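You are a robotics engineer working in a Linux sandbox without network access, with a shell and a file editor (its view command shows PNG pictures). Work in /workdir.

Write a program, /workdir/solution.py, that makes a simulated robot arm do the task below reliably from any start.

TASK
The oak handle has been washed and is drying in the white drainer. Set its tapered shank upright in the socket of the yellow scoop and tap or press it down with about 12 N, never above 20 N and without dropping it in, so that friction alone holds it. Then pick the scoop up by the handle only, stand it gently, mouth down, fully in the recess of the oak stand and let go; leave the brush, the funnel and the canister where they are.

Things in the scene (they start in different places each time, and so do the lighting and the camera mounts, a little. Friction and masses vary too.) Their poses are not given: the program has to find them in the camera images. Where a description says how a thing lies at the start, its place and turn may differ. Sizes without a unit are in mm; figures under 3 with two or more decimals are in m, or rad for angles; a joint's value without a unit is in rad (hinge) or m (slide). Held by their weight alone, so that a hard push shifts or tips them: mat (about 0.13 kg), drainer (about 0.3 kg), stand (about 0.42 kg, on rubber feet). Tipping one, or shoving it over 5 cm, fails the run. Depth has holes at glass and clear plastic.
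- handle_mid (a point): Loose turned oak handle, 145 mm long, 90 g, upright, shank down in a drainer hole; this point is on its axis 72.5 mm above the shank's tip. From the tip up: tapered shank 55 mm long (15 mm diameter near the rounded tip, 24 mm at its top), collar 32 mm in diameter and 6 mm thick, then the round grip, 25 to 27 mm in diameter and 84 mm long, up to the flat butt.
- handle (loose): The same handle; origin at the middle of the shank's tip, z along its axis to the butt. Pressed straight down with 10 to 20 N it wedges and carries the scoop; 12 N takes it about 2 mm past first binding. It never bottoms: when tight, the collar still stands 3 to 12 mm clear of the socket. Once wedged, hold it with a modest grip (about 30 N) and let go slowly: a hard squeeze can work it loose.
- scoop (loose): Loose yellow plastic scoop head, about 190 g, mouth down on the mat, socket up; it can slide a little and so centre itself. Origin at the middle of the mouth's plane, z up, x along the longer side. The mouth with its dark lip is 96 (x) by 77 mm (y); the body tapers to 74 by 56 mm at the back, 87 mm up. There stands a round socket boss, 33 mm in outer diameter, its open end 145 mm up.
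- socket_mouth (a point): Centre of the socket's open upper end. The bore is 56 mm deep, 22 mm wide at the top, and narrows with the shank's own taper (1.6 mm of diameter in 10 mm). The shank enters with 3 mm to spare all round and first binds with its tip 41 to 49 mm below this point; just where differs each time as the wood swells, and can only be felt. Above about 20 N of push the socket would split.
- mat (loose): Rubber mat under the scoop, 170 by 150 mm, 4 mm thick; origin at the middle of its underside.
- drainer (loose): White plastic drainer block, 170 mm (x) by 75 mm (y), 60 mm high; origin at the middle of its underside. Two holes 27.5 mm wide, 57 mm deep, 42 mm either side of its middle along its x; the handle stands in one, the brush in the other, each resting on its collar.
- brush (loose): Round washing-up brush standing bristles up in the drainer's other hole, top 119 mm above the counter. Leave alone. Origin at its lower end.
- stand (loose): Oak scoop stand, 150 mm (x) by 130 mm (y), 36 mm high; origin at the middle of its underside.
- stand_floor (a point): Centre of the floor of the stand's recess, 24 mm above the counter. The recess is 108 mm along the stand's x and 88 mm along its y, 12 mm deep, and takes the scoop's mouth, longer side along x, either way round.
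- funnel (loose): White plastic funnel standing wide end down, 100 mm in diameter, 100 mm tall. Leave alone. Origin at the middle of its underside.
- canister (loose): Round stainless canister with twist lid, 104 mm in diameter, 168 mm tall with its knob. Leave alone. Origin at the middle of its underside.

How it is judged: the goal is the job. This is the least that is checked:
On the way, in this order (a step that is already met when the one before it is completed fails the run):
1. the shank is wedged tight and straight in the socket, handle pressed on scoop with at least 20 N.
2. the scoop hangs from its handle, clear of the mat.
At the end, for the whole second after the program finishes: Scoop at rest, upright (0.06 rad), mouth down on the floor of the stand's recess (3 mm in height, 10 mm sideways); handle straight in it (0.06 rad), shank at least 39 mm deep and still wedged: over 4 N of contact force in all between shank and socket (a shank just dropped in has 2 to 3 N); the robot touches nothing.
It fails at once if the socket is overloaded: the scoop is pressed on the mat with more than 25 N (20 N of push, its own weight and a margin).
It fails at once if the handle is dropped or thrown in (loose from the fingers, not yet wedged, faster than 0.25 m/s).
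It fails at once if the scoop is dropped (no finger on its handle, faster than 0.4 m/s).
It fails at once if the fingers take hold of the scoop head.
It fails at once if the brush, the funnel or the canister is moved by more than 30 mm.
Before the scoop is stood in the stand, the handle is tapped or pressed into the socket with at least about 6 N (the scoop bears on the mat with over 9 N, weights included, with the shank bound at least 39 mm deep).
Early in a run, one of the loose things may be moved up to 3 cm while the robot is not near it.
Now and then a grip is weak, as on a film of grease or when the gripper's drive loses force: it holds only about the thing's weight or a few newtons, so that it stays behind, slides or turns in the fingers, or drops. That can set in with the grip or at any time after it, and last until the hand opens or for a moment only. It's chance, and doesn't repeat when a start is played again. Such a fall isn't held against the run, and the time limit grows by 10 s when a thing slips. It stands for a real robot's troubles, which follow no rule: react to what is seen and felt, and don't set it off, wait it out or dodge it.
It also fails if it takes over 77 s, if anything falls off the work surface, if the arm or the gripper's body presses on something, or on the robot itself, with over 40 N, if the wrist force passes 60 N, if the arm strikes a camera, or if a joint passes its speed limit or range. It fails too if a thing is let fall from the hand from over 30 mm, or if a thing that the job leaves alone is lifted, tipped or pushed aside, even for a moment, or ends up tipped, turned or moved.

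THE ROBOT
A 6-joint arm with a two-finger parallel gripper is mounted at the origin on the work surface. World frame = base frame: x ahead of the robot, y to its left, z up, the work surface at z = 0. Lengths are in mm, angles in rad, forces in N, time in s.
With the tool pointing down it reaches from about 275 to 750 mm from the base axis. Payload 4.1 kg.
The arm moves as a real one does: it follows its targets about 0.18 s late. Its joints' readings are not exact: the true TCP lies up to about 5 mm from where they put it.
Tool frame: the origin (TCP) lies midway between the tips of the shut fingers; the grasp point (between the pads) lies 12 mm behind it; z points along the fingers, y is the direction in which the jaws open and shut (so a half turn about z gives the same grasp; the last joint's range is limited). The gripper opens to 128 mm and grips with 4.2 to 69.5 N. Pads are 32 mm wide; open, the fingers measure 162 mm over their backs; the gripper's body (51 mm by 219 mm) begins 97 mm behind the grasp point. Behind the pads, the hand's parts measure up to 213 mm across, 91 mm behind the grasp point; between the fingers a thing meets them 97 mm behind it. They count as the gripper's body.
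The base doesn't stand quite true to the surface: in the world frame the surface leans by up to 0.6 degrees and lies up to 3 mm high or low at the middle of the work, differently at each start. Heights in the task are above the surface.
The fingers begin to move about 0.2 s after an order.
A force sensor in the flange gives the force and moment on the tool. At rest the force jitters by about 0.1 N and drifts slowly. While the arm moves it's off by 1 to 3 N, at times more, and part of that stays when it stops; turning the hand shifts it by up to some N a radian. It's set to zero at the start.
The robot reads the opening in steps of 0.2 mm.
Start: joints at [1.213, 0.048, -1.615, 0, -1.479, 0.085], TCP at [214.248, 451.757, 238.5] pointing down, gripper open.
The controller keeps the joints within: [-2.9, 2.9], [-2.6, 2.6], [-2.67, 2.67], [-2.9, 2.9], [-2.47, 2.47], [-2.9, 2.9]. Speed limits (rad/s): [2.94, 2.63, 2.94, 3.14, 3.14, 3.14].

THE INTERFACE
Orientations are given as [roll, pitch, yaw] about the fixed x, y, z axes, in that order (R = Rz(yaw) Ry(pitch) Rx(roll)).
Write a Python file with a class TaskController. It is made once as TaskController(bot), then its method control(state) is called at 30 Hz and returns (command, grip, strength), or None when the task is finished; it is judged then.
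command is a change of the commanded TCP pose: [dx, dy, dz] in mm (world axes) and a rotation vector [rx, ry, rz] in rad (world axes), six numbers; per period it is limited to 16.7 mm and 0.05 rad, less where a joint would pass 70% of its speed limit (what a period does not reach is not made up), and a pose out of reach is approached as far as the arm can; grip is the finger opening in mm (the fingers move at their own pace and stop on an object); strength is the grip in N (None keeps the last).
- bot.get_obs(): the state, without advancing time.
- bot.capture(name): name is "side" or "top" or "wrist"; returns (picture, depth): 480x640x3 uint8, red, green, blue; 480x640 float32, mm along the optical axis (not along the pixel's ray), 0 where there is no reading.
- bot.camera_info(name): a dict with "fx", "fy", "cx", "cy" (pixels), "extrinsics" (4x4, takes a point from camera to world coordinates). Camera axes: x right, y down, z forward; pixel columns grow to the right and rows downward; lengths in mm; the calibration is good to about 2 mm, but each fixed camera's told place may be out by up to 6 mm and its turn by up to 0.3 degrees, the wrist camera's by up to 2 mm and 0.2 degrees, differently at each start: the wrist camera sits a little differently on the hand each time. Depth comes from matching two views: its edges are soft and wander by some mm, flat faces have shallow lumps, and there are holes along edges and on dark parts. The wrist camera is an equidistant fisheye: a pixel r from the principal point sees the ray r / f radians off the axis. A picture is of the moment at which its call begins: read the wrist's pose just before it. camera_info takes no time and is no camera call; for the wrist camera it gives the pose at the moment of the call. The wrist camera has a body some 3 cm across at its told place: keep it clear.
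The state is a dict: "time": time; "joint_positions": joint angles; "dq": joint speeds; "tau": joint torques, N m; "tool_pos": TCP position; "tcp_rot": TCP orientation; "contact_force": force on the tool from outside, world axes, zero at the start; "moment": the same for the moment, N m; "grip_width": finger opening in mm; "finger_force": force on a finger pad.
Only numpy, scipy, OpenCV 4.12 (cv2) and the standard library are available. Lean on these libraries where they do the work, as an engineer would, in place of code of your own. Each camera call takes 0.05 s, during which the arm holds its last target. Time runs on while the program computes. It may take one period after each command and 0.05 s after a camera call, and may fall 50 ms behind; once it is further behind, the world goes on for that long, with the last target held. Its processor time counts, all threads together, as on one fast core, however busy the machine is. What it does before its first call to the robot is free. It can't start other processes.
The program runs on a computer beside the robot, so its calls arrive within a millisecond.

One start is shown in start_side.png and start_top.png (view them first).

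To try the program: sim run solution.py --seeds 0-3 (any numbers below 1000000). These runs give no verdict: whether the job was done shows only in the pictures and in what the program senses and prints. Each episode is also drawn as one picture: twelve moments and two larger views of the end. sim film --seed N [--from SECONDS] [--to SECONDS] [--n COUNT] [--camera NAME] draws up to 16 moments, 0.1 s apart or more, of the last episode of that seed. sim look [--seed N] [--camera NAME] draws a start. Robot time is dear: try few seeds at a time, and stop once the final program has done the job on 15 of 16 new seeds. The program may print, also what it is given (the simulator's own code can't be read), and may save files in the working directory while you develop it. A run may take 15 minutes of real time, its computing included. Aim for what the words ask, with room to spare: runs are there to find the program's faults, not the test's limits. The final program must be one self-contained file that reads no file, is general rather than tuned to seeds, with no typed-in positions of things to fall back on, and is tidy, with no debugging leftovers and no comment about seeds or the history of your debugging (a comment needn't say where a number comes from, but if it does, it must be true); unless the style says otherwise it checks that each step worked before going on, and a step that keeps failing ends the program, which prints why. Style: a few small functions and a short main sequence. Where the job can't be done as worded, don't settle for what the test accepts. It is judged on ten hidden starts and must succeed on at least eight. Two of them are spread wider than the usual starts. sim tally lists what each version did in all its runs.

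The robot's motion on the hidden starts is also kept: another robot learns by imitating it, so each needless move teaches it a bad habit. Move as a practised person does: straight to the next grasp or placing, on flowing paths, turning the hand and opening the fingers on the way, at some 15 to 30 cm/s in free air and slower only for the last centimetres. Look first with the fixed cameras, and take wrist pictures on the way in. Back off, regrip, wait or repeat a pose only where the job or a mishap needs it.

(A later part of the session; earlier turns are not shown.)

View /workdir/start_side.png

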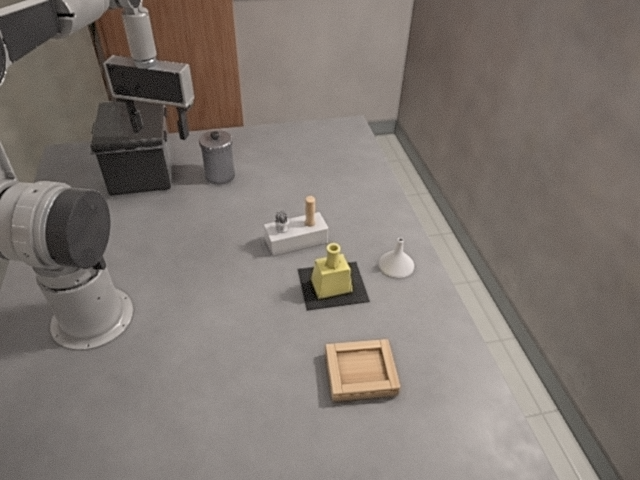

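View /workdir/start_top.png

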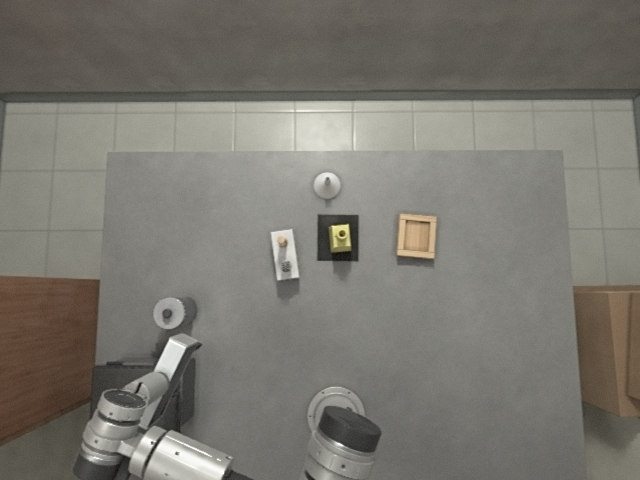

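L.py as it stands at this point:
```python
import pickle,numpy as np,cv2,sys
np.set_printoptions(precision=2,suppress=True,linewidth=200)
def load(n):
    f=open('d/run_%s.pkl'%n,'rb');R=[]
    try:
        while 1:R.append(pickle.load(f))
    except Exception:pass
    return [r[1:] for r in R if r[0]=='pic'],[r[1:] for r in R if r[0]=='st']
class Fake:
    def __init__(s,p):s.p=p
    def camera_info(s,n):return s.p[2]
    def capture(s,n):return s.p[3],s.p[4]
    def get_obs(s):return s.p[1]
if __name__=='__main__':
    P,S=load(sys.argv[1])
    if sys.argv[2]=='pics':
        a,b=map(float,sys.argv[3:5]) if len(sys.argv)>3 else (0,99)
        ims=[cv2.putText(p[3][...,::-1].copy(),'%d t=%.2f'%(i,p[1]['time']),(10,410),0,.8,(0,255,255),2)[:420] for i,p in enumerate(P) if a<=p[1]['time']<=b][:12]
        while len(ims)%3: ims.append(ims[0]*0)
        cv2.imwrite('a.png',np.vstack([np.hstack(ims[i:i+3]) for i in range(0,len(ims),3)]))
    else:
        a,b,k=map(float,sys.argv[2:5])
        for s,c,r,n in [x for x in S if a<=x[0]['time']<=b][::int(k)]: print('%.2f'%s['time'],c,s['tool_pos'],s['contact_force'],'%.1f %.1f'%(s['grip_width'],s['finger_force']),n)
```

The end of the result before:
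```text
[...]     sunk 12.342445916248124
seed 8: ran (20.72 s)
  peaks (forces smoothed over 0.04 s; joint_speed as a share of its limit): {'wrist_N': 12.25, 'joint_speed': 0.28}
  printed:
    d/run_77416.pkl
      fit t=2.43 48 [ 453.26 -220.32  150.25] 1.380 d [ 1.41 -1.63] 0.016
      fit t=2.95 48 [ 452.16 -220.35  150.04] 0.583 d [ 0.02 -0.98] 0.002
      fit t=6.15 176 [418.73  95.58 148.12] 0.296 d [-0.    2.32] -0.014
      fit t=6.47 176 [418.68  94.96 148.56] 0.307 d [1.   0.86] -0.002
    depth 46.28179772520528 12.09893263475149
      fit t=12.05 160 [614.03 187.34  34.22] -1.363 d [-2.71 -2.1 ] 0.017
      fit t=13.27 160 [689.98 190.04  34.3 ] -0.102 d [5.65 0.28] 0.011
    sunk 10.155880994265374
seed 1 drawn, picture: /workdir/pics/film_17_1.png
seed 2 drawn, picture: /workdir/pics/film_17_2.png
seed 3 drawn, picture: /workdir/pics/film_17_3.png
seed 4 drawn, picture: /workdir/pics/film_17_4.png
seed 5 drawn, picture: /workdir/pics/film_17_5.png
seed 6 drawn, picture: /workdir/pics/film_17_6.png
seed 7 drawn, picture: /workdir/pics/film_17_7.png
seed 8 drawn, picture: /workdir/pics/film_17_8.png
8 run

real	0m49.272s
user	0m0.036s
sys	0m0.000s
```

```bash
cd /workdir; python3 L.py 68536 pics; mv a.png b.png; python3 L.py 68536 2.8 8 3;  python3 L.py 51007 pics; python3 L.py 51007 9 15 4;
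python3 -c "
from L import *
ims=[]
for n in (46420,77416):
    P,S=load(n); ims.append(np.hstack([P[i][3][...,::-1] for i in (0,8,9)]))
cv2.imwrite('c.png',np.vstack(ims))"
```

View /workdir/b.png

View /workdir/a.png

View /workdir/c.png

```text
2.82 [642.89 179.05 109.94] [642.05 179.83 133.43] [-9.16 -0.09  1.05] 60.0 0.0 take_handle/finish/wait
2.92 [642.89 179.05 105.73] [641.34 179.55 118.72] [-9.14  0.05 -0.76] 60.0 0.0 take_handle/finish/wait
3.02 [642.89 179.05 105.03] [641.41 179.54 109.74] [-8.32  0.5  -0.73] 60.0 0.0 take_handle/wait
3.12 [642.89 179.05 105.03] [642.17 179.78 106.46] [-8.18  0.56 -0.09] 60.0 0.0 take_handle/wait
3.22 [642.89 179.05 105.03] [643.21 180.   106.33] [-8.12  0.79  0.41] 52.9 0.0 take_handle/wait
3.32 [642.89 179.05 105.03] [643.63 179.89 106.32] [-8.65  0.78  0.18] 33.7 0.0 take_handle/wait
3.42 [642.89 179.05 105.03] [643.62 179.78 106.19] [-8.31  1.52  2.44] 25.4 29.9 take_handle/wait
3.52 [642.89 179.05 105.03] [643.65 179.74 106.21] [-8.61  1.52  2.12] 25.4 29.9 take_handle/wait
3.67 [642.89 179.05 106.87] [643.59 179.71 106.16] [-8.4   1.92  4.23] 25.4 29.9 bring_to_socket
3.77 [642.89 179.05 115.33] [643.59 179.68 106.19] [-8.28  1.87  2.02] 25.4 29.9 bring_to_socket
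3.87 [642.89 179.05 132.48] [641.75 178.98 107.42] [-8.99  0.75 -2.61] 25.4 29.9 bring_to_socket
3.97 [642.89 179.05 156.84] [640.67 178.5  115.42] [-8.37  0.78 -4.65] 25.4 29.9 bring_to_socket
4.07 [642.89 179.05 183.79] [641.24 178.74 133.38] [-7.96  1.88 -1.91] 25.4 29.9 bring_to_socket
4.17 [642.89 179.05 210.79] [642.52 179.17 158.41] [-8.93  0.68 -1.58] 25.4 29.9 bring_to_socket
4.27 [642.74 178.72 235.95] [643.4  179.45 185.89] [-7.27  0.05 -0.83] 25.4 29.9 bring_to_socket
4.37 [640.76 174.49 254.49] [643.91 179.62 213.2 ] [-7.39 -0.15  1.68] 25.4 29.9 bring_to_socket
4.47 [635.36 162.92 264.34] [644.37 179.   237.58] [-8.2   1.36 -0.44] 25.4 29.9 bring_to_socket
4.57 [626.4  143.74 266.98] [643.34 174.57 255.24] [-6.82  1.77  0.66] 25.4 29.9 bring_to_socket
4.67 [615.27 119.92 267.03] [637.79 162.61 263.62] [-6.88  1.11 -0.93] 25.4 29.9 bring_to_socket
4.77 [603.84  95.45 267.03] [626.72 142.79 265.72] [-7.65  1.05 -0.61] 25.4 29.9 bring_to_socket
4.87 [592.41  70.99 267.03] [614.46 119.22 266.67] [-7.78  1.27 -0.97] 25.4 29.9 bring_to_socket
4.97 [580.98  46.53 267.03] [602.56  94.75 267.86] [-8.93 -1.15 -0.38] 25.4 29.9 bring_to_socket
5.07 [569.55  22.07 267.03] [591.19  70.3  268.59] [-9.31  0.05 -0.54] 25.4 29.9 bring_to_socket
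5.17 [558.12  -2.39 267.03] [579.79  45.91 268.61] [-8.72  0.26 -0.4 ] 25.4 29.9 bring_to_socket
5.27 [546.69 -26.86 267.03] [568.29  21.48 268.38] [-7.9   1.05 -2.22] 25.4 29.9 bring_to_socket
5.42 [532.5  -61.   267.24] [551.13 -14.86 268.25] [-8.66 -1.15 -2.52] 25.4 29.9 bring_to_socket
5.52 [ 522.07 -100.05  268.19] [541.66 -35.1  268.58] [-8.17  2.51  0.53] 25.4 29.9 bring_to_socket
5.62 [ 516.56 -124.48  268.91] [531.6  -63.49 268.77] [-8.93  2.79 -1.16] 25.4 29.9 bring_to_socket
5.72 [ 513.26 -135.07  268.98] [521.83 -96.93 269.63] [-10.26  -0.65  -2.67] 25.4 29.9 bring_to_socket/finish/wait
5.87 [ 516.79 -137.    268.72] [ 514.36 -127.65  270.56] [-8.46 -0.83 -0.7 ] 25.4 29.9 bring_to_socket/finish/wait
5.97 [ 521.31 -138.99  268.4 ] [ 513.57 -133.6   270.12] [-10.4    0.44  -1.04] 25.4 29.9 bring_to_socket/finish/wait
6.12 [ 522.75 -139.61  267.98] [ 519.55 -136.19  269.56] [-8.52  1.04 -0.82] 25.4 29.9 press/finish/wait
6.22 [ 522.75 -139.61  266.57] [ 522.98 -137.35  268.35] [-8.65  1.01 -0.3 ] 25.4 29.9 press/finish/wait
6.32 [ 522.75 -139.61  263.72] [ 523.12 -138.03  267.05] [-9.19  0.6  -1.53] 25.4 29.9 press/finish/wait
6.42 [ 522.75 -139.61  259.66] [ 522.95 -138.44  266.1 ] [-8.95  0.78 -0.42] 25.4 29.9 press/finish/wait
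6.52 [ 522.75 -139.61  255.16] [ 523.   -138.79  264.02] [-8.66  0.13 -0.42] 25.4 29.9 press/finish/wait
6.62 [ 522.75 -139.61  250.66] [ 522.9  -138.95  260.31] [-8.48  0.76 -0.93] 25.4 29.9 press/finish/wait
6.72 [ 522.75 -139.61  246.16] [ 522.76 -139.01  256.  ] [-9.18 -0.43 -0.24] 25.4 29.9 press/finish/wait
6.82 [ 522.75 -139.61  241.66] [ 522.78 -139.08  251.48] [-8.33  0.91 -1.58] 25.4 29.9 press/finish/wait
6.92 [ 522.75 -139.61  237.16] [ 523.72 -139.43  248.3 ] [-10.12   1.72  44.94] 25.4 29.9 press/finish/wait
7.02 [ 522.75 -139.61  232.66] [ 525.98 -140.42  247.5 ] [-9.43 -0.88 52.03] 25.4 30.0 press/finish/wait
7.12 [ 522.75 -139.61  228.16] [ 527.71 -140.92  244.97] [-8.67  0.94 59.22] 25.4 30.0 press/finish/wait
7.22 [ 522.75 -139.61  223.68] [ 528.28 -141.05  241.23] [-7.13  0.02 59.26] 25.4 30.0 press/finish/wait
7.32 [ 522.75 -139.61  219.67] [ 528.45 -141.09  237.12] [-7.26 -0.57 60.3 ] 25.4 30.0 press/finish/wait
7.42 [ 522.75 -139.61  216.89] [ 528.55 -141.12  232.76] [-7.02 -0.55 59.91] 25.4 30.0 press/finish/wait
7.52 [ 522.75 -139.61  215.56] [ 528.52 -141.14  228.78] [-6.88  0.04 59.9 ] 25.4 30.0 press/finish/wait
7.62 [ 522.75 -139.61  215.29] [ 528.37 -141.12  225.85] [-7.07 -1.7  59.15] 25.4 30.0 press/finish/wait
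7.72 [ 522.75 -139.61  214.89] [ 528.33 -141.2   224.4 ] [-6.18 -1.26 60.55] 25.4 30.0 press
7.82 [ 522.75 -139.61  214.29] [ 528.49 -141.38  224.02] [-6.43 -1.35 61.96] 25.4 30.0 press
9.02 [ 655.47 -152.26  213.8 ] [ 655.78 -152.28  215.61] [ 3.8  -5.62  0.11] 25.4 22.6 press
9.15 [ 655.47 -152.26  213.  ] [ 655.58 -152.27  214.35] [ 3.29 -6.11 -0.45] 25.4 22.6 press
9.28 [ 655.47 -152.26  212.2 ] [ 655.54 -152.25  213.4 ] [ 3.26 -6.71 -0.72] 25.4 22.6 press
9.42 [ 655.47 -152.26  211.4 ] [ 655.57 -152.17  212.64] [ 4.08 -6.82 -0.85] 25.4 22.6 press
9.55 [ 655.47 -152.26  210.6 ] [ 655.55 -152.14  211.83] [ 3.48 -6.4  -0.35] 25.4 22.6 press
9.68 [ 655.47 -152.26  209.8 ] [ 655.51 -152.17  210.97] [ 3.87 -6.19  0.03] 25.4 22.6 press
9.82 [ 655.47 -152.26  209.  ] [ 655.53 -152.17  210.18] [ 3.67 -6.19 -0.2 ] 25.4 22.6 press
9.95 [ 655.47 -152.26  208.2 ] [ 655.59 -152.17  209.49] [ 3.8  -6.13  0.03] 25.4 22.6 press
10.08 [ 655.47 -152.26  207.4 ] [ 655.59 -152.18  208.66] [ 3.91 -5.41  1.28] 25.4 22.6 press
10.22 [ 655.47 -152.26  206.6 ] [ 655.6  -152.18  207.88] [ 4.42 -5.65  1.87] 25.4 22.6 press
10.35 [ 655.47 -152.26  205.8 ] [ 655.6  -152.18  207.08] [ 3.68 -5.52  1.4 ] 25.4 22.6 press
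10.48 [ 655.47 -152.26  205.  ] [ 655.63 -152.18  206.31] [ 4.15 -5.38  2.36] 25.4 22.6 press
10.62 [ 655.47 -152.26  204.62] [ 655.57 -152.15  205.47] [ 4.18 -5.8   2.54] 25.4 22.6 press
10.75 [ 655.47 -152.26  204.24] [ 655.45 -152.09  204.82] [ 3.21 -6.1   2.46] 25.4 22.6 press
10.88 [ 655.47 -152.26  203.87] [ 655.49 -152.09  204.43] [ 3.35 -5.45  2.45] 25.4 22.6 press
11.02 [ 655.47 -152.26  203.5 ] [ 655.49 -152.08  204.04] [ 2.71 -5.62  2.61] 25.4 22.6 press
11.15 [ 655.47 -152.26  203.13] [ 655.5  -152.07  203.7 ] [ 3.2  -5.8   2.27] 25.4 22.6 press
11.28 [ 655.47 -152.26  202.75] [ 655.47 -152.09  203.27] [ 2.87 -5.71  2.74] 25.4 22.6 press
11.42 [ 655.47 -152.26  202.37] [ 655.52 -152.09  202.93] [ 3.37 -5.72  2.5 ] 25.4 22.6 press
11.55 [ 655.47 -152.26  202.  ] [ 655.53 -152.12  202.57] [ 3.36 -5.76  2.88] 25.4 22.6 press
11.68 [ 655.47 -152.26  201.63] [ 655.52 -152.09  202.15] [ 3.62 -5.75  2.46] 25.4 22.6 press
11.82 [ 655.47 -152.26  201.26] [ 655.52 -152.11  201.79] [ 3.49 -6.03  2.16] 25.4 22.6 press
11.95 [ 655.47 -152.26  200.89] [ 655.52 -152.09  201.42] [ 3.68 -6.01  2.28] 25.4 22.6 press
12.08 [ 655.47 -152.26  200.52] [ 655.51 -152.09  201.02] [ 3.09 -5.6   2.6 ] 25.4 22.6 press
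12.22 [ 655.47 -152.26  200.14] [ 655.54 -152.1   200.7 ] [ 3.26 -5.85  2.54] 25.4 22.6 press
12.35 [ 655.47 -152.26  199.65] [ 655.53 -152.14  200.34] [ 3.33 -6.31  2.69] 25.4 22.6 press
12.48 [ 655.47 -152.26  199.29] [ 655.52 -152.16  199.88] [ 3.42 -5.74  2.78] 25.4 22.6 press
12.62 [ 655.47 -152.26  198.92] [ 655.51 -152.15  199.46] [ 3.71 -6.71  3.11] 25.4 22.6 press
12.75 [ 655.47 -152.26  198.55] [ 655.5  -152.15  199.07] [ 3.43 -5.94  2.43] 25.4 22.6 press
12.88 [ 655.47 -152.26  198.17] [ 655.52 -152.17  198.73] [ 3.21 -5.96  2.75] 25.4 22.6 press
13.02 [ 655.47 -152.26  197.69] [ 655.53 -152.14  198.35] [ 3.86 -5.58  1.87] 25.4 22.6 press
13.15 [ 655.47 -152.26  196.89] [ 655.52 -152.16  197.92] [ 3.88 -5.59  1.98] 25.4 22.6 press
13.28 [ 655.47 -152.26  196.09] [ 655.57 -152.15  197.29] [ 3.82 -6.15  2.24] 25.4 22.6 press
13.42 [ 655.47 -152.26  195.29] [ 655.53 -152.12  196.44] [ 3.6  -5.86  2.17] 25.4 22.6 press
13.55 [ 655.47 -152.26  194.6 ] [ 655.51 -152.16  195.66] [ 3.27 -5.78  3.03] 25.4 30.0 press
13.68 [ 655.47 -152.26  194.27] [ 655.61 -152.15  195.15] [ 3.42 -5.64  5.38] 25.4 30.0 press
13.82 [ 655.47 -152.26  194.  ] [ 655.64 -152.16  194.8 ] [ 3.37 -4.81  6.67] 25.4 30.0 press
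13.95 [ 655.47 -152.26  193.77] [ 655.7  -152.13  194.58] [ 2.93 -4.8   7.96] 25.4 30.0 press
14.08 [ 655.47 -152.26  193.58] [ 655.74 -152.19  194.46] [ 2.77 -5.39  5.69] 25.4 30.0 press
14.22 [ 655.47 -152.26  193.4 ] [ 655.74 -152.17  194.27] [ 3.04 -4.13 10.13] 25.4 30.0 press
14.35 [ 655.47 -152.26  193.25] [ 655.77 -152.21  194.15] [ 3.   -5.33  6.06] 25.4 30.0 press
14.48 [ 655.47 -152.26  193.08] [ 655.76 -152.18  193.94] [ 3.19 -4.09 10.13] 25.4 30.0 press
14.62 [ 655.47 -152.26  192.96] [ 655.84 -152.21  193.97] [ 2.47 -4.03 10.41] 25.4 30.0 press
14.75 [ 655.47 -152.26  192.89] [ 655.86 -152.2   193.89] [ 2.38 -3.72 11.89] 25.4 30.0 press/wait
14.88 [ 655.47 -152.26  192.89] [ 655.91 -152.21  193.89] [ 2.93 -3.91 12.69] 25.4 30.0 press/wait
```

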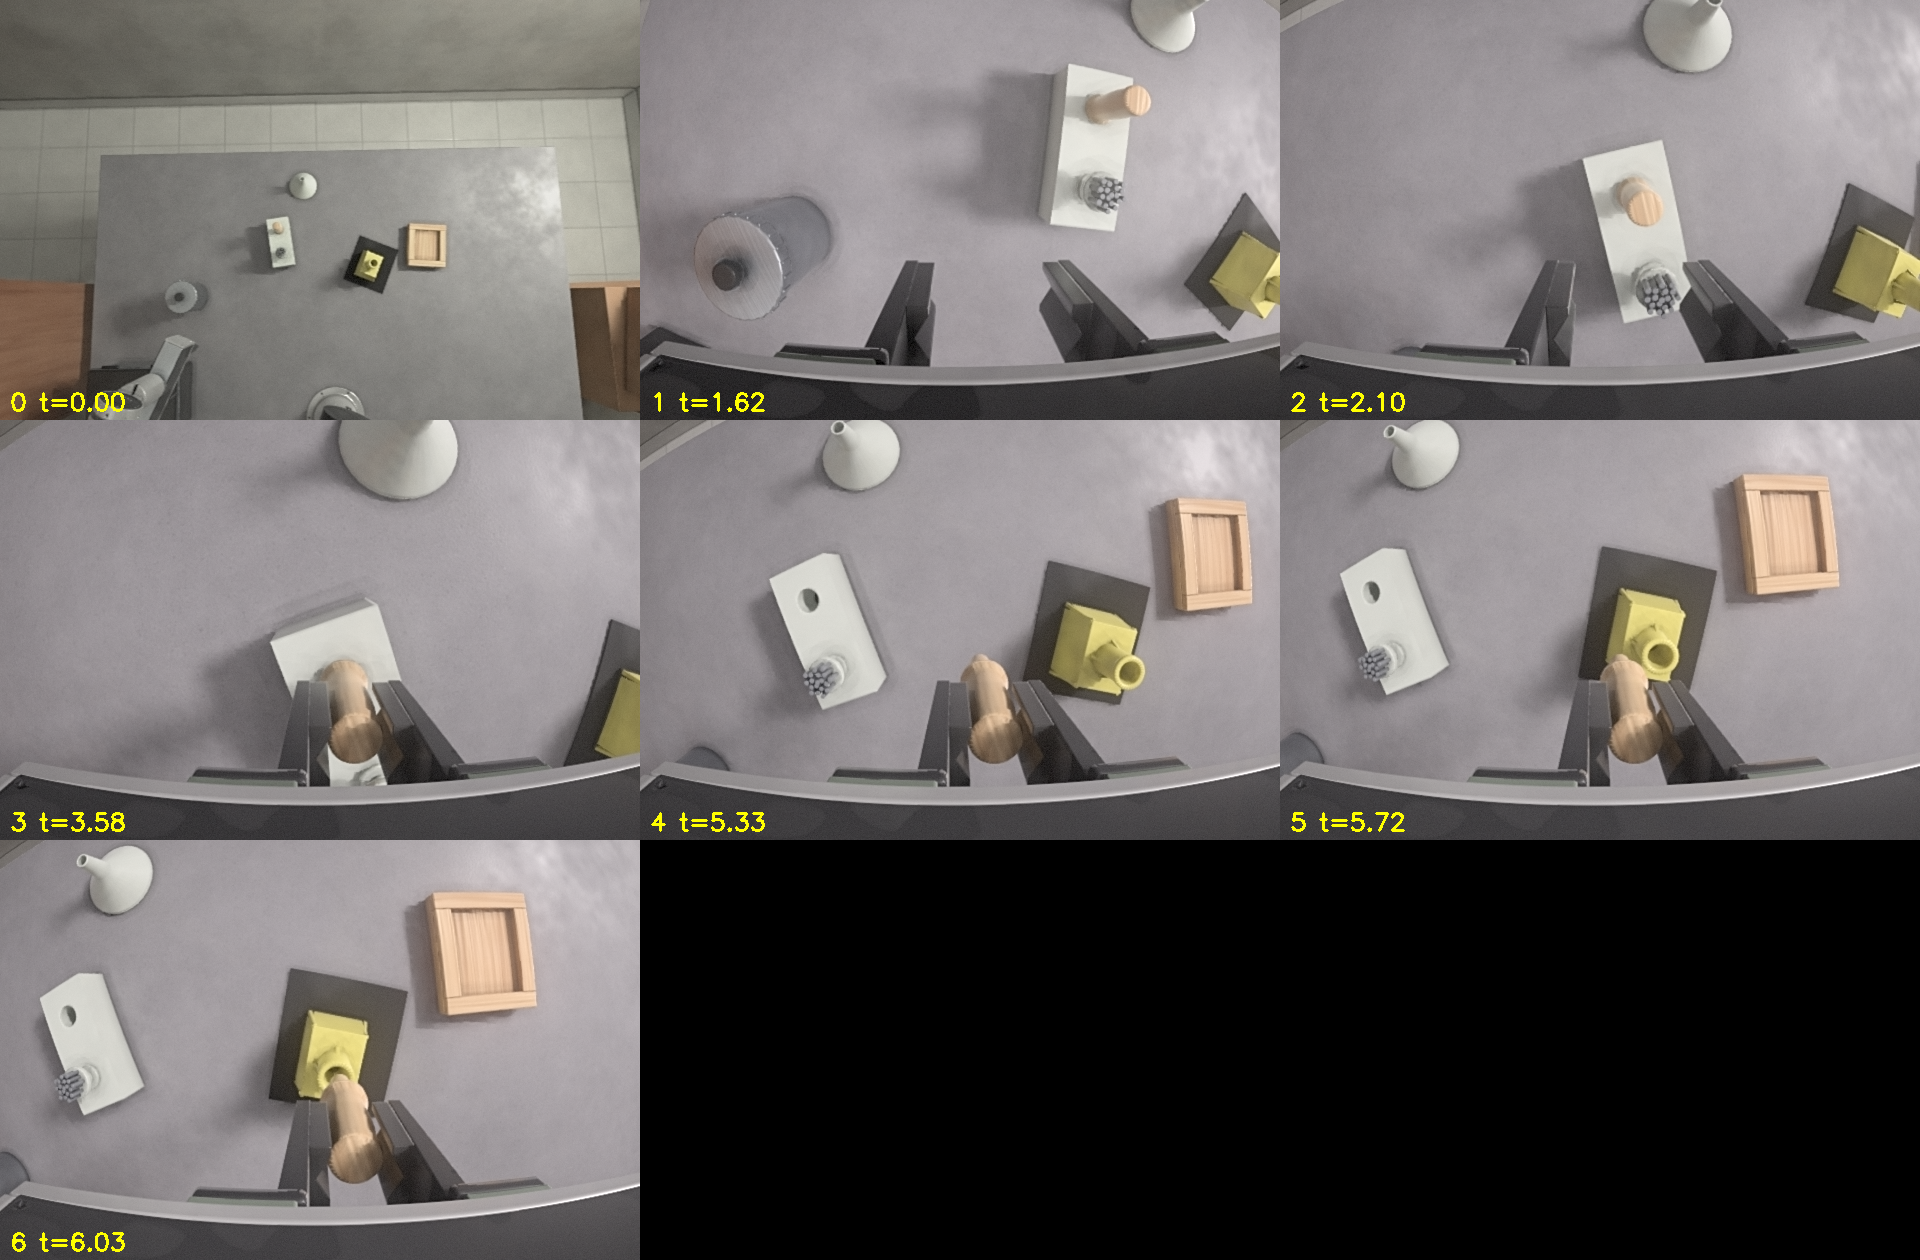

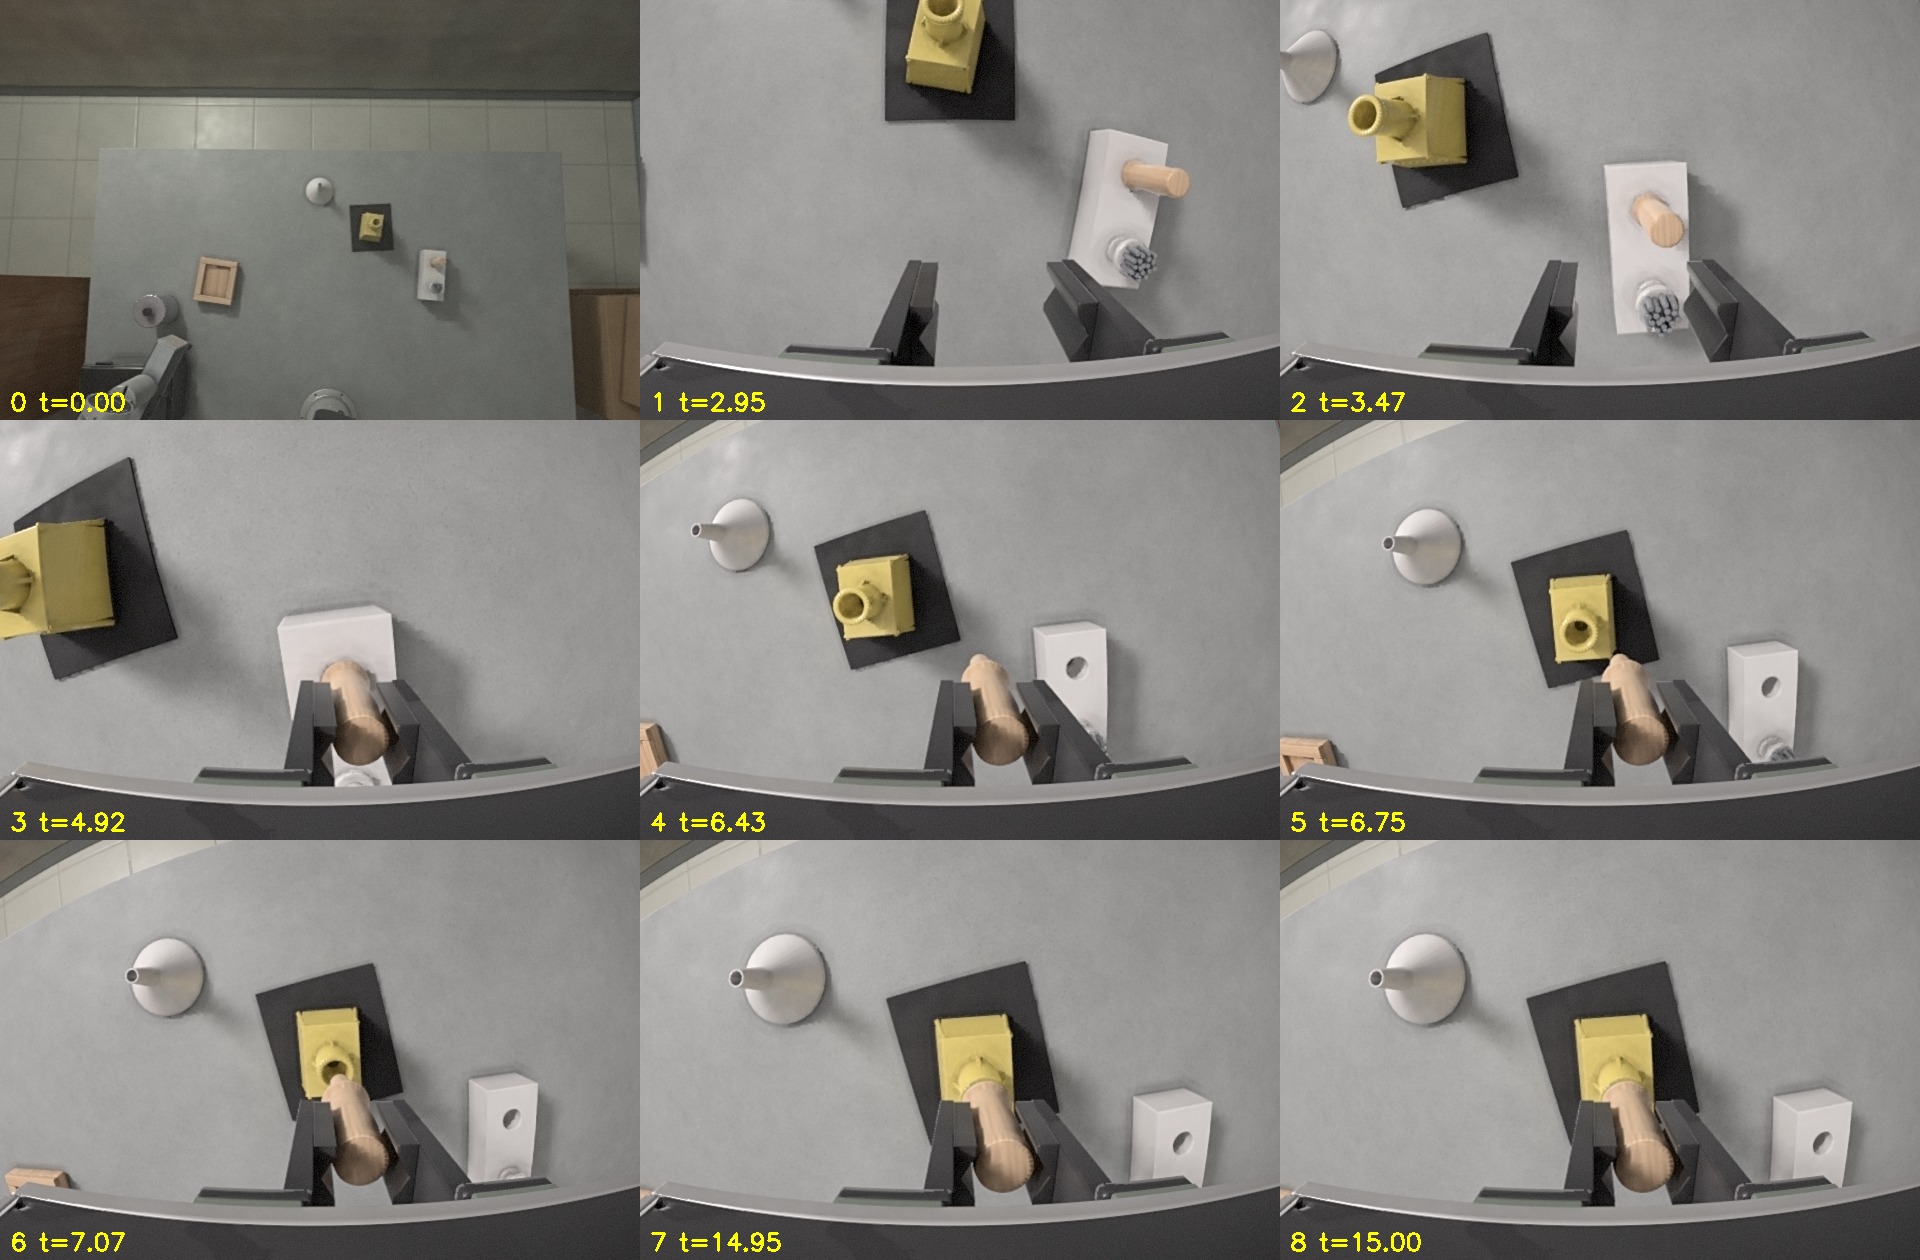

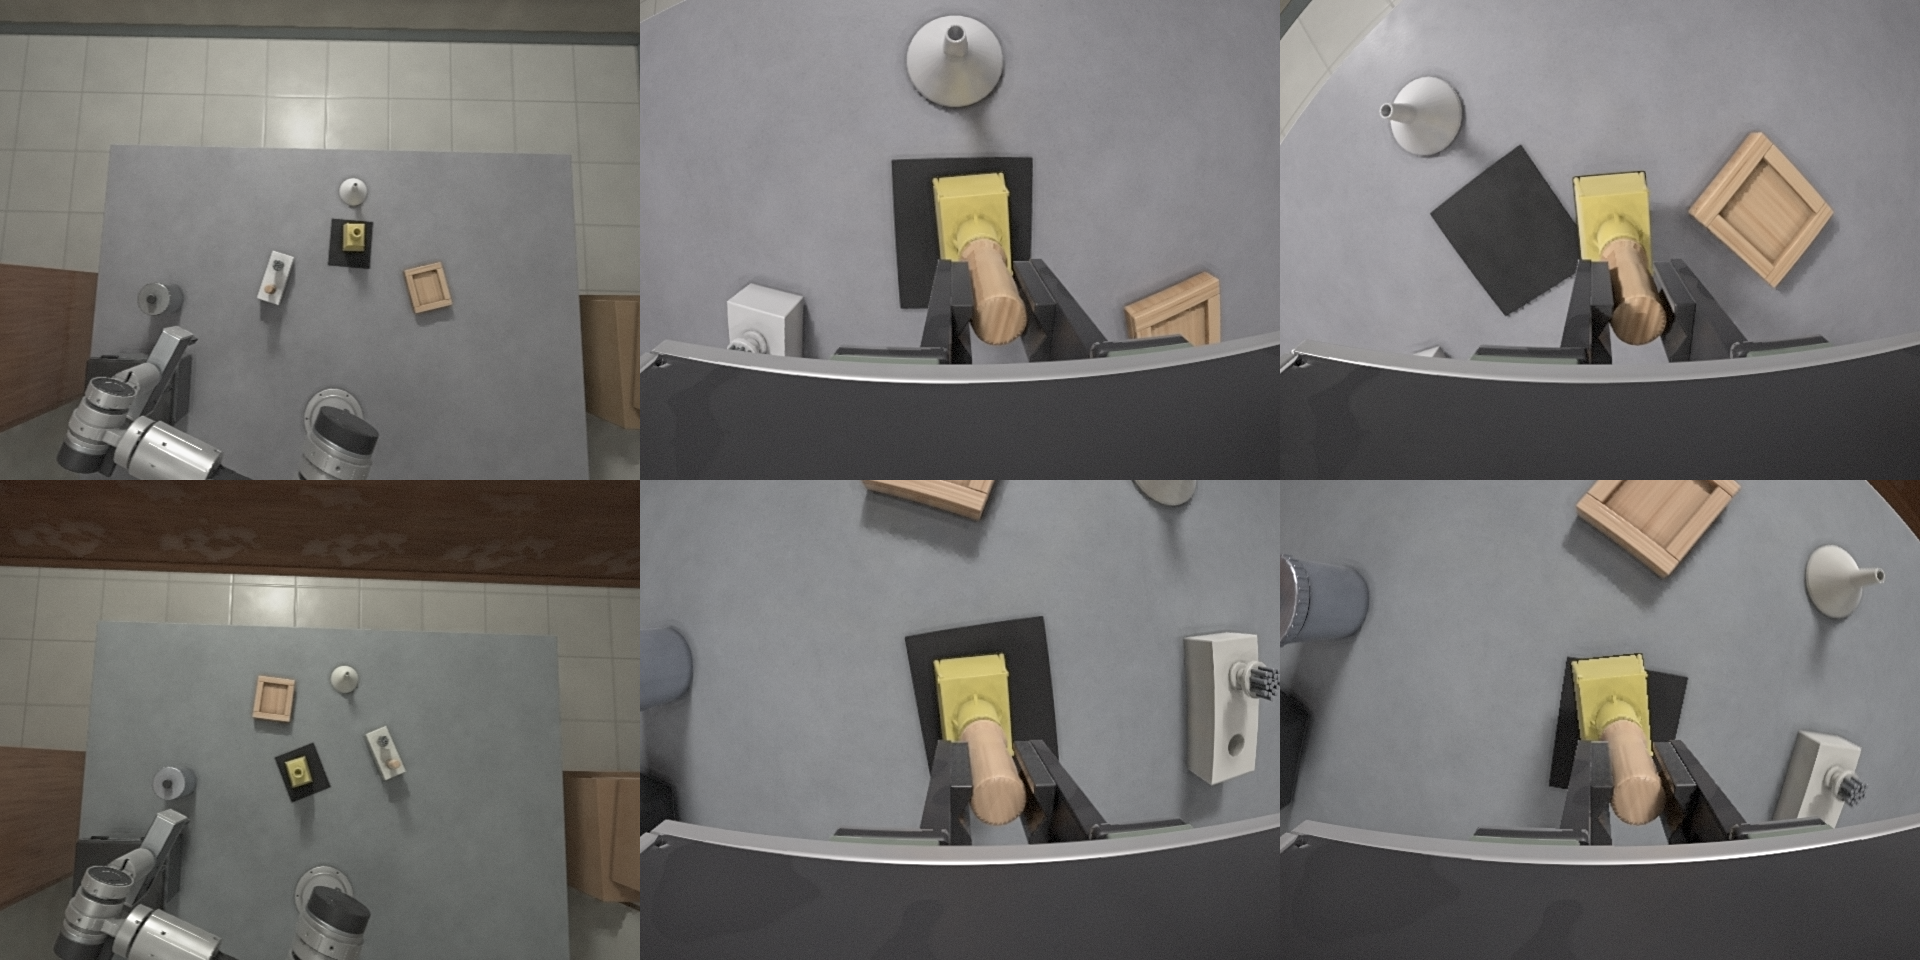

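```bash
cd /workdir; cat > t1.py <<'E'
from L import *
import glob,solution as s
for f in sorted(glob.glob('d/run_*')):
    n=f[6:-4];P,S=load(n)
    ff=np.array([(x[0]['time'],x[0]['finger_force']) for x in S]); ch=np.where(abs(np.diff(ff[:,1]))>2)[0]+1
    print(n,ff[ch].ravel())
    for i in (0,2,4,5):
        v=s.View(Fake(P[i]),P[i][0]); tcp=P[3][1]['tool_pos'] if i<3 else P[i][1]['tool_pos']; so=P[6][1]['tool_pos']
        a=v.hue[v.coloured&(s.apart(v.points,tcp)<20)&(v.height>(80 if i<3 else 170))];b=v.hue[v.coloured&(s.apart(v.points,so)<50)&(v.height<152)]
        print('   ',i,np.percentile(a,[5,50,95]) if len(a) else 0,np.percentile(b,[5,50,95]) if len(b) else 0)
    pr=[x for x in S if x[3].startswith('press')]
    print('   lateral',pr[-1][0]['contact_force']-np.mean([x[0]['contact_force'] for x in pr[:20]],0))
E
python3 t1.py; python3 L.py 57240 10.5 13 1;  python3 L.py 68536 6.75 7.05 1; python3 L.py 49025 16 16.4 1
```

```text
46420 [ 2.88 30.01 16.47 14.45 16.5   1.94]
    0 [15. 16. 17.] [24. 24. 25.]
    2 [15. 16. 17.] [24. 24. 25.]
    4 [16. 17. 18.] [24. 25. 25.]
    5 [15. 16. 17.] [23. 25. 25.]
   lateral [-1.08  3.59 10.87]
49025 [ 4.22 29.96 16.5  14.62 16.53  2.63 16.57  0.28]
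    0 [12. 12. 13.] [23. 24. 24.]
    2 [12. 12. 13.] [23. 24. 24.]
    4 [11. 12. 13.] [23. 24. 24.]
    5 [12. 13. 13.] [24. 24. 25.]
   lateral [ 1.21 -1.61 12.52]
51007 [ 4.75 29.93  4.92 27.54  5.   22.73 13.52 30.  ]
    0 [12. 13. 14.] [21. 22. 23.]
    2 [13. 14. 15.] [22. 23. 24.]
    4 [13. 14. 15.] [22. 23. 24.]
    5 [13. 14. 16.] [22. 23. 24.]
   lateral [-0.77  2.48 12.92]
57240 [ 4.88 30.   16.93 14.43 16.97  1.81]
    0 [12. 13. 14.] [20. 21. 21.]
    2 [14. 15. 15.] [21. 22. 23.]
    4 [12. 14. 15.] [21. 22. 22.]
    5 [12. 15. 15.] [19. 22. 22.]
   lateral [1.98 1.66 8.09]
63613 [ 2.82 30.   15.63 14.17 15.67  1.7 ]
    0 [16. 17. 19.] [20. 21. 22.]
    2 [16. 16. 18.] [20. 21. 22.]
    4 [16. 16. 17.] [20. 21. 22.]
    5 [16. 16. 17.] [20. 21. 22.]
   lateral [-2.7   1.75 12.87]
66943 [ 2.92 29.98 14.33 14.52 14.37  2.25]
    0 [17. 17. 18.] [22. 22. 23.]
    2 [16. 17. 18.] [21. 22. 23.]
    4 [16. 17. 18.] [21. 23. 23.]
    5 [16. 17. 18.] [21. 23. 23.]
   lateral [ 0.83  4.09 12.32]
68536 [ 3.38 29.91]
    0 [18. 19. 21.] [27. 28. 29.]
    2 [18. 19. 23.] [26. 27. 29.]
    4 [16. 17. 19.] [24. 28. 28.]
    5 [16. 17. 18.] [23. 27. 28.]
   lateral [ 2.33 -1.93 62.61]
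74387 [ 4.62 29.92 17.17 14.67 17.2   2.86 17.23  0.34]
    0 [14. 15. 16.] [22. 22. 23.]
    2 [14. 15. 16.] [22. 23. 23.]
    4 [14. 15. 16.] [21. 23. 23.]
    5 [14. 16. 17.] [21. 23. 23.]
   lateral [ 0.06 -2.44 12.39]
77416 [ 4.18 29.95 18.03 14.64 18.07  2.8  18.1   0.25]
    0 [14. 14. 15.] [23. 24. 24.]
    2 [14. 15. 15.] [24. 24. 25.]
    4 [14. 14. 15.] [24. 24. 25.]
    5 [14. 15. 16.] [24. 25. 25.]
   lateral [ 1.12 -0.29 12.95]
10.52 [591.46 -28.22 208.23] [591.72 -27.77 210.16] [0.86 5.98 0.14] 25.4 30.0 press
10.55 [591.46 -28.22 208.03] [591.73 -27.77 209.97] [1.15 5.92 0.56] 25.4 30.0 press
10.58 [591.46 -28.22 207.83] [591.71 -27.76 209.77] [1.38 5.94 0.06] 25.4 30.0 press
10.62 [591.46 -28.22 207.63] [591.72 -27.8  209.56] [1.   6.1  0.27] 25.4 30.0 press
10.65 [591.46 -28.22 207.43] [591.72 -27.76 209.38] [0.96 5.8  0.11] 25.4 30.0 press
10.68 [591.46 -28.22 207.23] [591.72 -27.78 209.18] [1.02 5.98 0.56] 25.4 30.0 press
10.72 [591.46 -28.22 207.03] [591.73 -27.8  208.95] [1.12 5.62 0.23] 25.4 30.0 press
10.75 [591.46 -28.22 206.83] [591.77 -27.78 208.81] [ 1.2   6.09 -0.05] 25.4 30.0 press
10.78 [591.46 -28.22 206.63] [591.75 -27.78 208.59] [ 1.08  5.78 -0.03] 25.4 30.0 press
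10.82 [591.46 -28.22 206.43] [591.73 -27.77 208.39] [1.19 5.88 0.16] 25.4 30.0 press
10.85 [591.46 -28.22 206.23] [591.72 -27.75 208.18] [ 1.01  6.6  -0.03] 25.4 30.0 press
10.88 [591.46 -28.22 206.03] [591.72 -27.74 207.98] [0.66 6.17 0.33] 25.4 30.0 press
10.92 [591.46 -28.22 205.83] [591.7  -27.73 207.75] [1.34 6.8  0.12] 25.4 30.0 press
10.95 [591.46 -28.22 205.63] [591.69 -27.69 207.55] [1.38 6.53 0.57] 25.4 30.0 press
10.98 [591.46 -28.22 205.43] [591.71 -27.69 207.32] [1.63 6.55 0.37] 25.4 30.0 press
11.02 [591.46 -28.22 205.23] [591.72 -27.67 207.16] [1.66 6.59 0.74] 25.4 30.0 press
11.05 [591.46 -28.22 205.03] [591.78 -27.7  207.02] [1.35 6.66 1.28] 25.4 30.0 press
11.08 [591.46 -28.22 204.83] [591.79 -27.7  206.8 ] [1.53 6.68 1.73] 25.4 30.0 press
11.12 [591.46 -28.22 204.63] [591.86 -27.68 206.67] [1.53 6.5  2.18] 25.4 30.0 press
11.15 [591.46 -28.22 204.43] [591.89 -27.71 206.51] [1.74 6.43 2.28] 25.4 30.0 press
11.18 [591.46 -28.22 204.23] [591.94 -27.69 206.38] [2.15 6.26 2.78] 25.4 30.0 press
11.22 [591.46 -28.22 204.14] [591.98 -27.69 206.24] [2.03 6.44 3.6 ] 25.4 30.0 press
11.25 [591.46 -28.22 204.05] [592.05 -27.7  206.12] [2.18 6.81 3.65] 25.4 30.0 press
11.28 [591.46 -28.22 203.97] [592.1  -27.71 205.96] [1.89 6.62 4.56] 25.4 30.0 press
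11.32 [591.46 -28.22 203.89] [592.1  -27.67 205.82] [2.22 6.95 4.73] 25.4 30.0 press
11.35 [591.46 -28.22 203.81] [592.13 -27.71 205.68] [2.18 6.74 5.11] 25.4 30.0 press
11.38 [591.46 -28.22 203.74] [592.19 -27.68 205.58] [1.99 7.47 6.56] 25.4 30.0 press
11.42 [591.46 -28.22 203.67] [592.16 -27.68 205.41] [1.97 7.4  6.7 ] 25.4 30.0 press
11.45 [591.46 -28.22 203.61] [592.2  -27.69 205.36] [2.66 7.58 6.98] 25.4 30.0 press
11.48 [591.46 -28.22 203.55] [592.26 -27.68 205.33] [2.95 7.5  6.49] 25.4 30.0 press
11.52 [591.46 -28.22 203.49] [592.27 -27.68 205.24] [2.6  7.44 6.59] 25.4 30.0 press
11.55 [591.46 -28.22 203.43] [592.29 -27.67 205.21] [2.85 7.28 7.6 ] 25.4 30.0 press
11.58 [591.46 -28.22 203.37] [592.33 -27.66 205.2 ] [2.45 7.37 7.91] 25.4 30.0 press
11.62 [591.46 -28.22 203.32] [592.39 -27.65 205.15] [2.52 7.47 8.03] 25.4 30.0 press
11.65 [591.46 -28.22 203.27] [592.43 -27.68 205.18] [2.81 7.12 8.  ] 25.4 30.0 press
11.68 [591.46 -28.22 203.22] [592.38 -27.67 205.11] [2.45 7.2  6.61] 25.4 30.0 press
11.72 [591.46 -28.22 203.16] [592.37 -27.7  205.01] [2.93 7.56 7.72] 25.4 30.0 press
11.75 [591.46 -28.22 203.11] [592.36 -27.7  204.95] [2.44 7.11 6.9 ] 25.4 30.0 press
11.78 [591.46 -28.22 203.05] [592.37 -27.67 204.9 ] [2.71 7.05 7.33] 25.4 30.0 press
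11.82 [591.46 -28.22 203.  ] [592.36 -27.7  204.84] [3.08 7.25 8.36] 25.4 30.0 press
11.85 [591.46 -28.22 202.95] [592.42 -27.69 204.82] [2.85 7.5  9.22] 25.4 30.0 press
11.88 [591.46 -28.22 202.9 ] [592.45 -27.7  204.78] [2.7  7.69 8.99] 25.4 30.0 press
11.92 [591.46 -28.22 202.86] [592.52 -27.64 204.83] [2.79 7.55 9.24] 25.4 30.0 press
11.95 [591.46 -28.22 202.82] [592.48 -27.65 204.74] [2.8  7.73 9.33] 25.4 30.0 press
11.98 [591.46 -28.22 202.79] [592.53 -27.66 204.75] [2.92 7.73 9.8 ] 25.4 30.0 press
12.02 [591.46 -28.22 202.75] [592.57 -27.65 204.74] [ 3.11  7.87 10.39] 25.4 30.0 press
12.05 [591.46 -28.22 202.71] [592.53 -27.69 204.68] [2.55 6.98 7.12] 25.4 30.0 press
12.08 [591.46 -28.22 202.66] [592.47 -27.66 204.59] [3.09 7.27 7.77] 25.4 30.0 press
12.12 [591.46 -28.22 202.61] [592.46 -27.65 204.52] [3.24 7.75 9.83] 25.4 30.0 press
12.15 [591.46 -28.22 202.57] [592.5  -27.65 204.5 ] [3.05 7.5  9.98] 25.4 30.0 press
12.18 [591.46 -28.22 202.54] [592.53 -27.68 204.47] [ 3.3   7.5  10.12] 25.4 30.0 press
12.22 [591.46 -28.22 202.51] [592.57 -27.71 204.51] [3.11 8.14 9.83] 25.4 30.0 press
12.25 [591.46 -28.22 202.47] [592.62 -27.64 204.51] [3.4  8.25 9.4 ] 25.4 30.0 press
12.28 [591.46 -28.22 202.44] [592.61 -27.68 204.5 ] [ 2.83  8.04 10.38] 25.4 30.0 press
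12.32 [591.46 -28.22 202.41] [592.62 -27.67 204.49] [ 2.72  8.3  10.7 ] 25.4 30.0 press
12.35 [591.46 -28.22 202.38] [592.64 -27.66 204.46] [ 3.21  8.29 11.  ] 25.4 30.0 press
12.38 [591.46 -28.22 202.35] [592.65 -27.66 204.47] [ 3.23  7.97 11.71] 25.4 30.0 press
12.42 [591.46 -28.22 202.33] [592.68 -27.67 204.44] [ 2.74  8.17 11.41] 25.4 30.0 press
12.45 [591.46 -28.22 202.33] [592.68 -27.65 204.44] [ 2.89  8.18 11.5 ] 25.4 30.0 press/wait
12.48 [591.46 -28.22 202.33] [592.72 -27.67 204.45] [ 2.87  8.68 11.64] 25.4 30.0 press/wait
12.52 [591.46 -28.22 202.33] [592.73 -27.65 204.43] [ 2.94  8.38 11.62] 25.4 30.0 press/wait
12.55 [591.46 -28.22 202.33] [592.71 -27.67 204.38] [ 3.22  8.4  11.83] 25.4 30.0 press/wait
12.58 [591.46 -28.22 202.33] [592.72 -27.66 204.41] [ 3.28  8.19 12.08] 25.4 30.0 press/wait
12.62 [591.46 -28.22 202.33] [592.69 -27.68 204.31] [2.5 7.5 7.2] 25.4 30.0 press/wait
12.65 [591.46 -28.22 203.56] [592.6  -27.7  204.21] [3.2  7.65 7.6 ] 25.4 30.0 stand_scoop
12.78 [591.46 -28.22 204.63] [592.56 -27.66 204.07] [ 3.29  7.89 10.87] 25.4 30.0 stand_scoop
12.82 [591.46 -28.22 206.11] [592.59 -27.66 204.1 ] [ 3.36  8.04 11.  ] 25.4 30.0 stand_scoop
12.85 [591.46 -28.22 208.04] [592.6  -27.68 204.08] [ 3.02  7.79 11.1 ] 25.4 30.0 stand_scoop
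12.88 [591.46 -28.22 210.4 ] [592.55 -27.66 204.09] [3.47 7.73 8.81] 25.4 30.0 stand_scoop
12.92 [591.46 -28.22 213.18] [592.32 -27.68 204.28] [2.46 6.53 5.08] 25.4 30.0 stand_scoop
12.95 [591.46 -28.22 216.34] [591.76 -27.72 204.57] [1.66 5.92 0.09] 25.4 30.0 stand_scoop
12.98 [591.46 -28.22 219.8 ] [591.   -27.7  205.07] [ 1.4   5.9  -2.55] 25.4 30.0 stand_scoop
6.75 [ 522.75 -139.61  244.67] [ 522.74 -139.05  254.55] [-8.18  0.52 -0.32] 25.4 29.9 press/finish/wait
6.78 [ 522.75 -139.61  243.17] [ 522.76 -139.06  253.04] [-9.03  0.69 -0.78] 25.4 29.9 press/finish/wait
6.82 [ 522.75 -139.61  241.66] [ 522.78 -139.08  251.48] [-8.33  0.91 -1.58] 25.4 29.9 press/finish/wait
6.85 [ 522.75 -139.61  240.17] [ 522.82 -139.09  249.97] [-8.51  1.31  0.19] 25.4 29.9 press/finish/wait
6.88 [ 522.75 -139.61  238.67] [ 523.13 -139.21  248.86] [-8.55  1.   30.95] 25.4 29.9 press/finish/wait
6.92 [ 522.75 -139.61  237.16] [ 523.72 -139.43  248.3 ] [-10.12   1.72  44.94] 25.4 29.9 press/finish/wait
6.95 [ 522.75 -139.61  235.67] [ 524.5  -139.74  248.11] [-10.17   2.1   47.93] 25.4 29.9 press/finish/wait
6.98 [ 522.75 -139.61  234.17] [ 525.26 -140.09  247.89] [-10.14   0.08  49.08] 25.4 30.0 press/finish/wait
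7.02 [ 522.75 -139.61  232.66] [ 525.98 -140.42  247.5 ] [-9.43 -0.88 52.03] 25.4 30.0 press/finish/wait
7.05 [ 522.75 -139.61  231.17] [ 526.67 -140.65  246.86] [-8.11  0.43 54.89] 25.4 30.0 press/finish/wait
16.02 [520.51 324.1  229.6 ] [520.71 324.54 231.51] [ 6.32 -3.87 -2.66] 25.4 30.0 stand_scoop
16.05 [520.51 324.1  229.36] [520.67 324.57 231.23] [ 6.25 -4.09 -2.72] 25.4 30.0 stand_scoop
16.08 [520.51 324.1  229.13] [520.69 324.57 231.05] [ 5.92 -3.76 -0.04] 25.4 30.0 stand_scoop
16.12 [520.51 324.1  229.13] [520.68 324.6  230.92] [ 5.15 -3.02  2.92] 25.4 30.0 let_go
16.20 [520.51 324.1  229.13] [520.8  324.78 230.79] [ 4.31 -3.02  6.52] 25.4 30.0 let_go
16.23 [520.51 324.1  229.13] [520.84 324.85 230.72] [ 4.06 -2.52  7.95] 25.4 30.0 let_go
16.27 [520.51 324.1  229.13] [520.85 324.93 230.68] [ 3.78 -3.16  9.17] 25.4 30.0 let_go
16.30 [520.51 324.1  229.13] [520.87 324.94 230.65] [ 3.87 -2.97  9.16] 25.4 30.0 let_go
16.33 [520.51 324.1  229.13] [520.87 324.93 230.63] [ 3.4  -2.8   9.79] 25.4 30.0 let_go
16.37 [520.51 324.1  229.13] [520.89 324.98 230.65] [ 3.59 -2.92  9.84] 25.4 30.0 let_go
16.40 [520.51 324.1  229.13] [520.92 325.01 230.66] [ 3.18 -2.95  9.64] 25.4 30.0 let_go
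```

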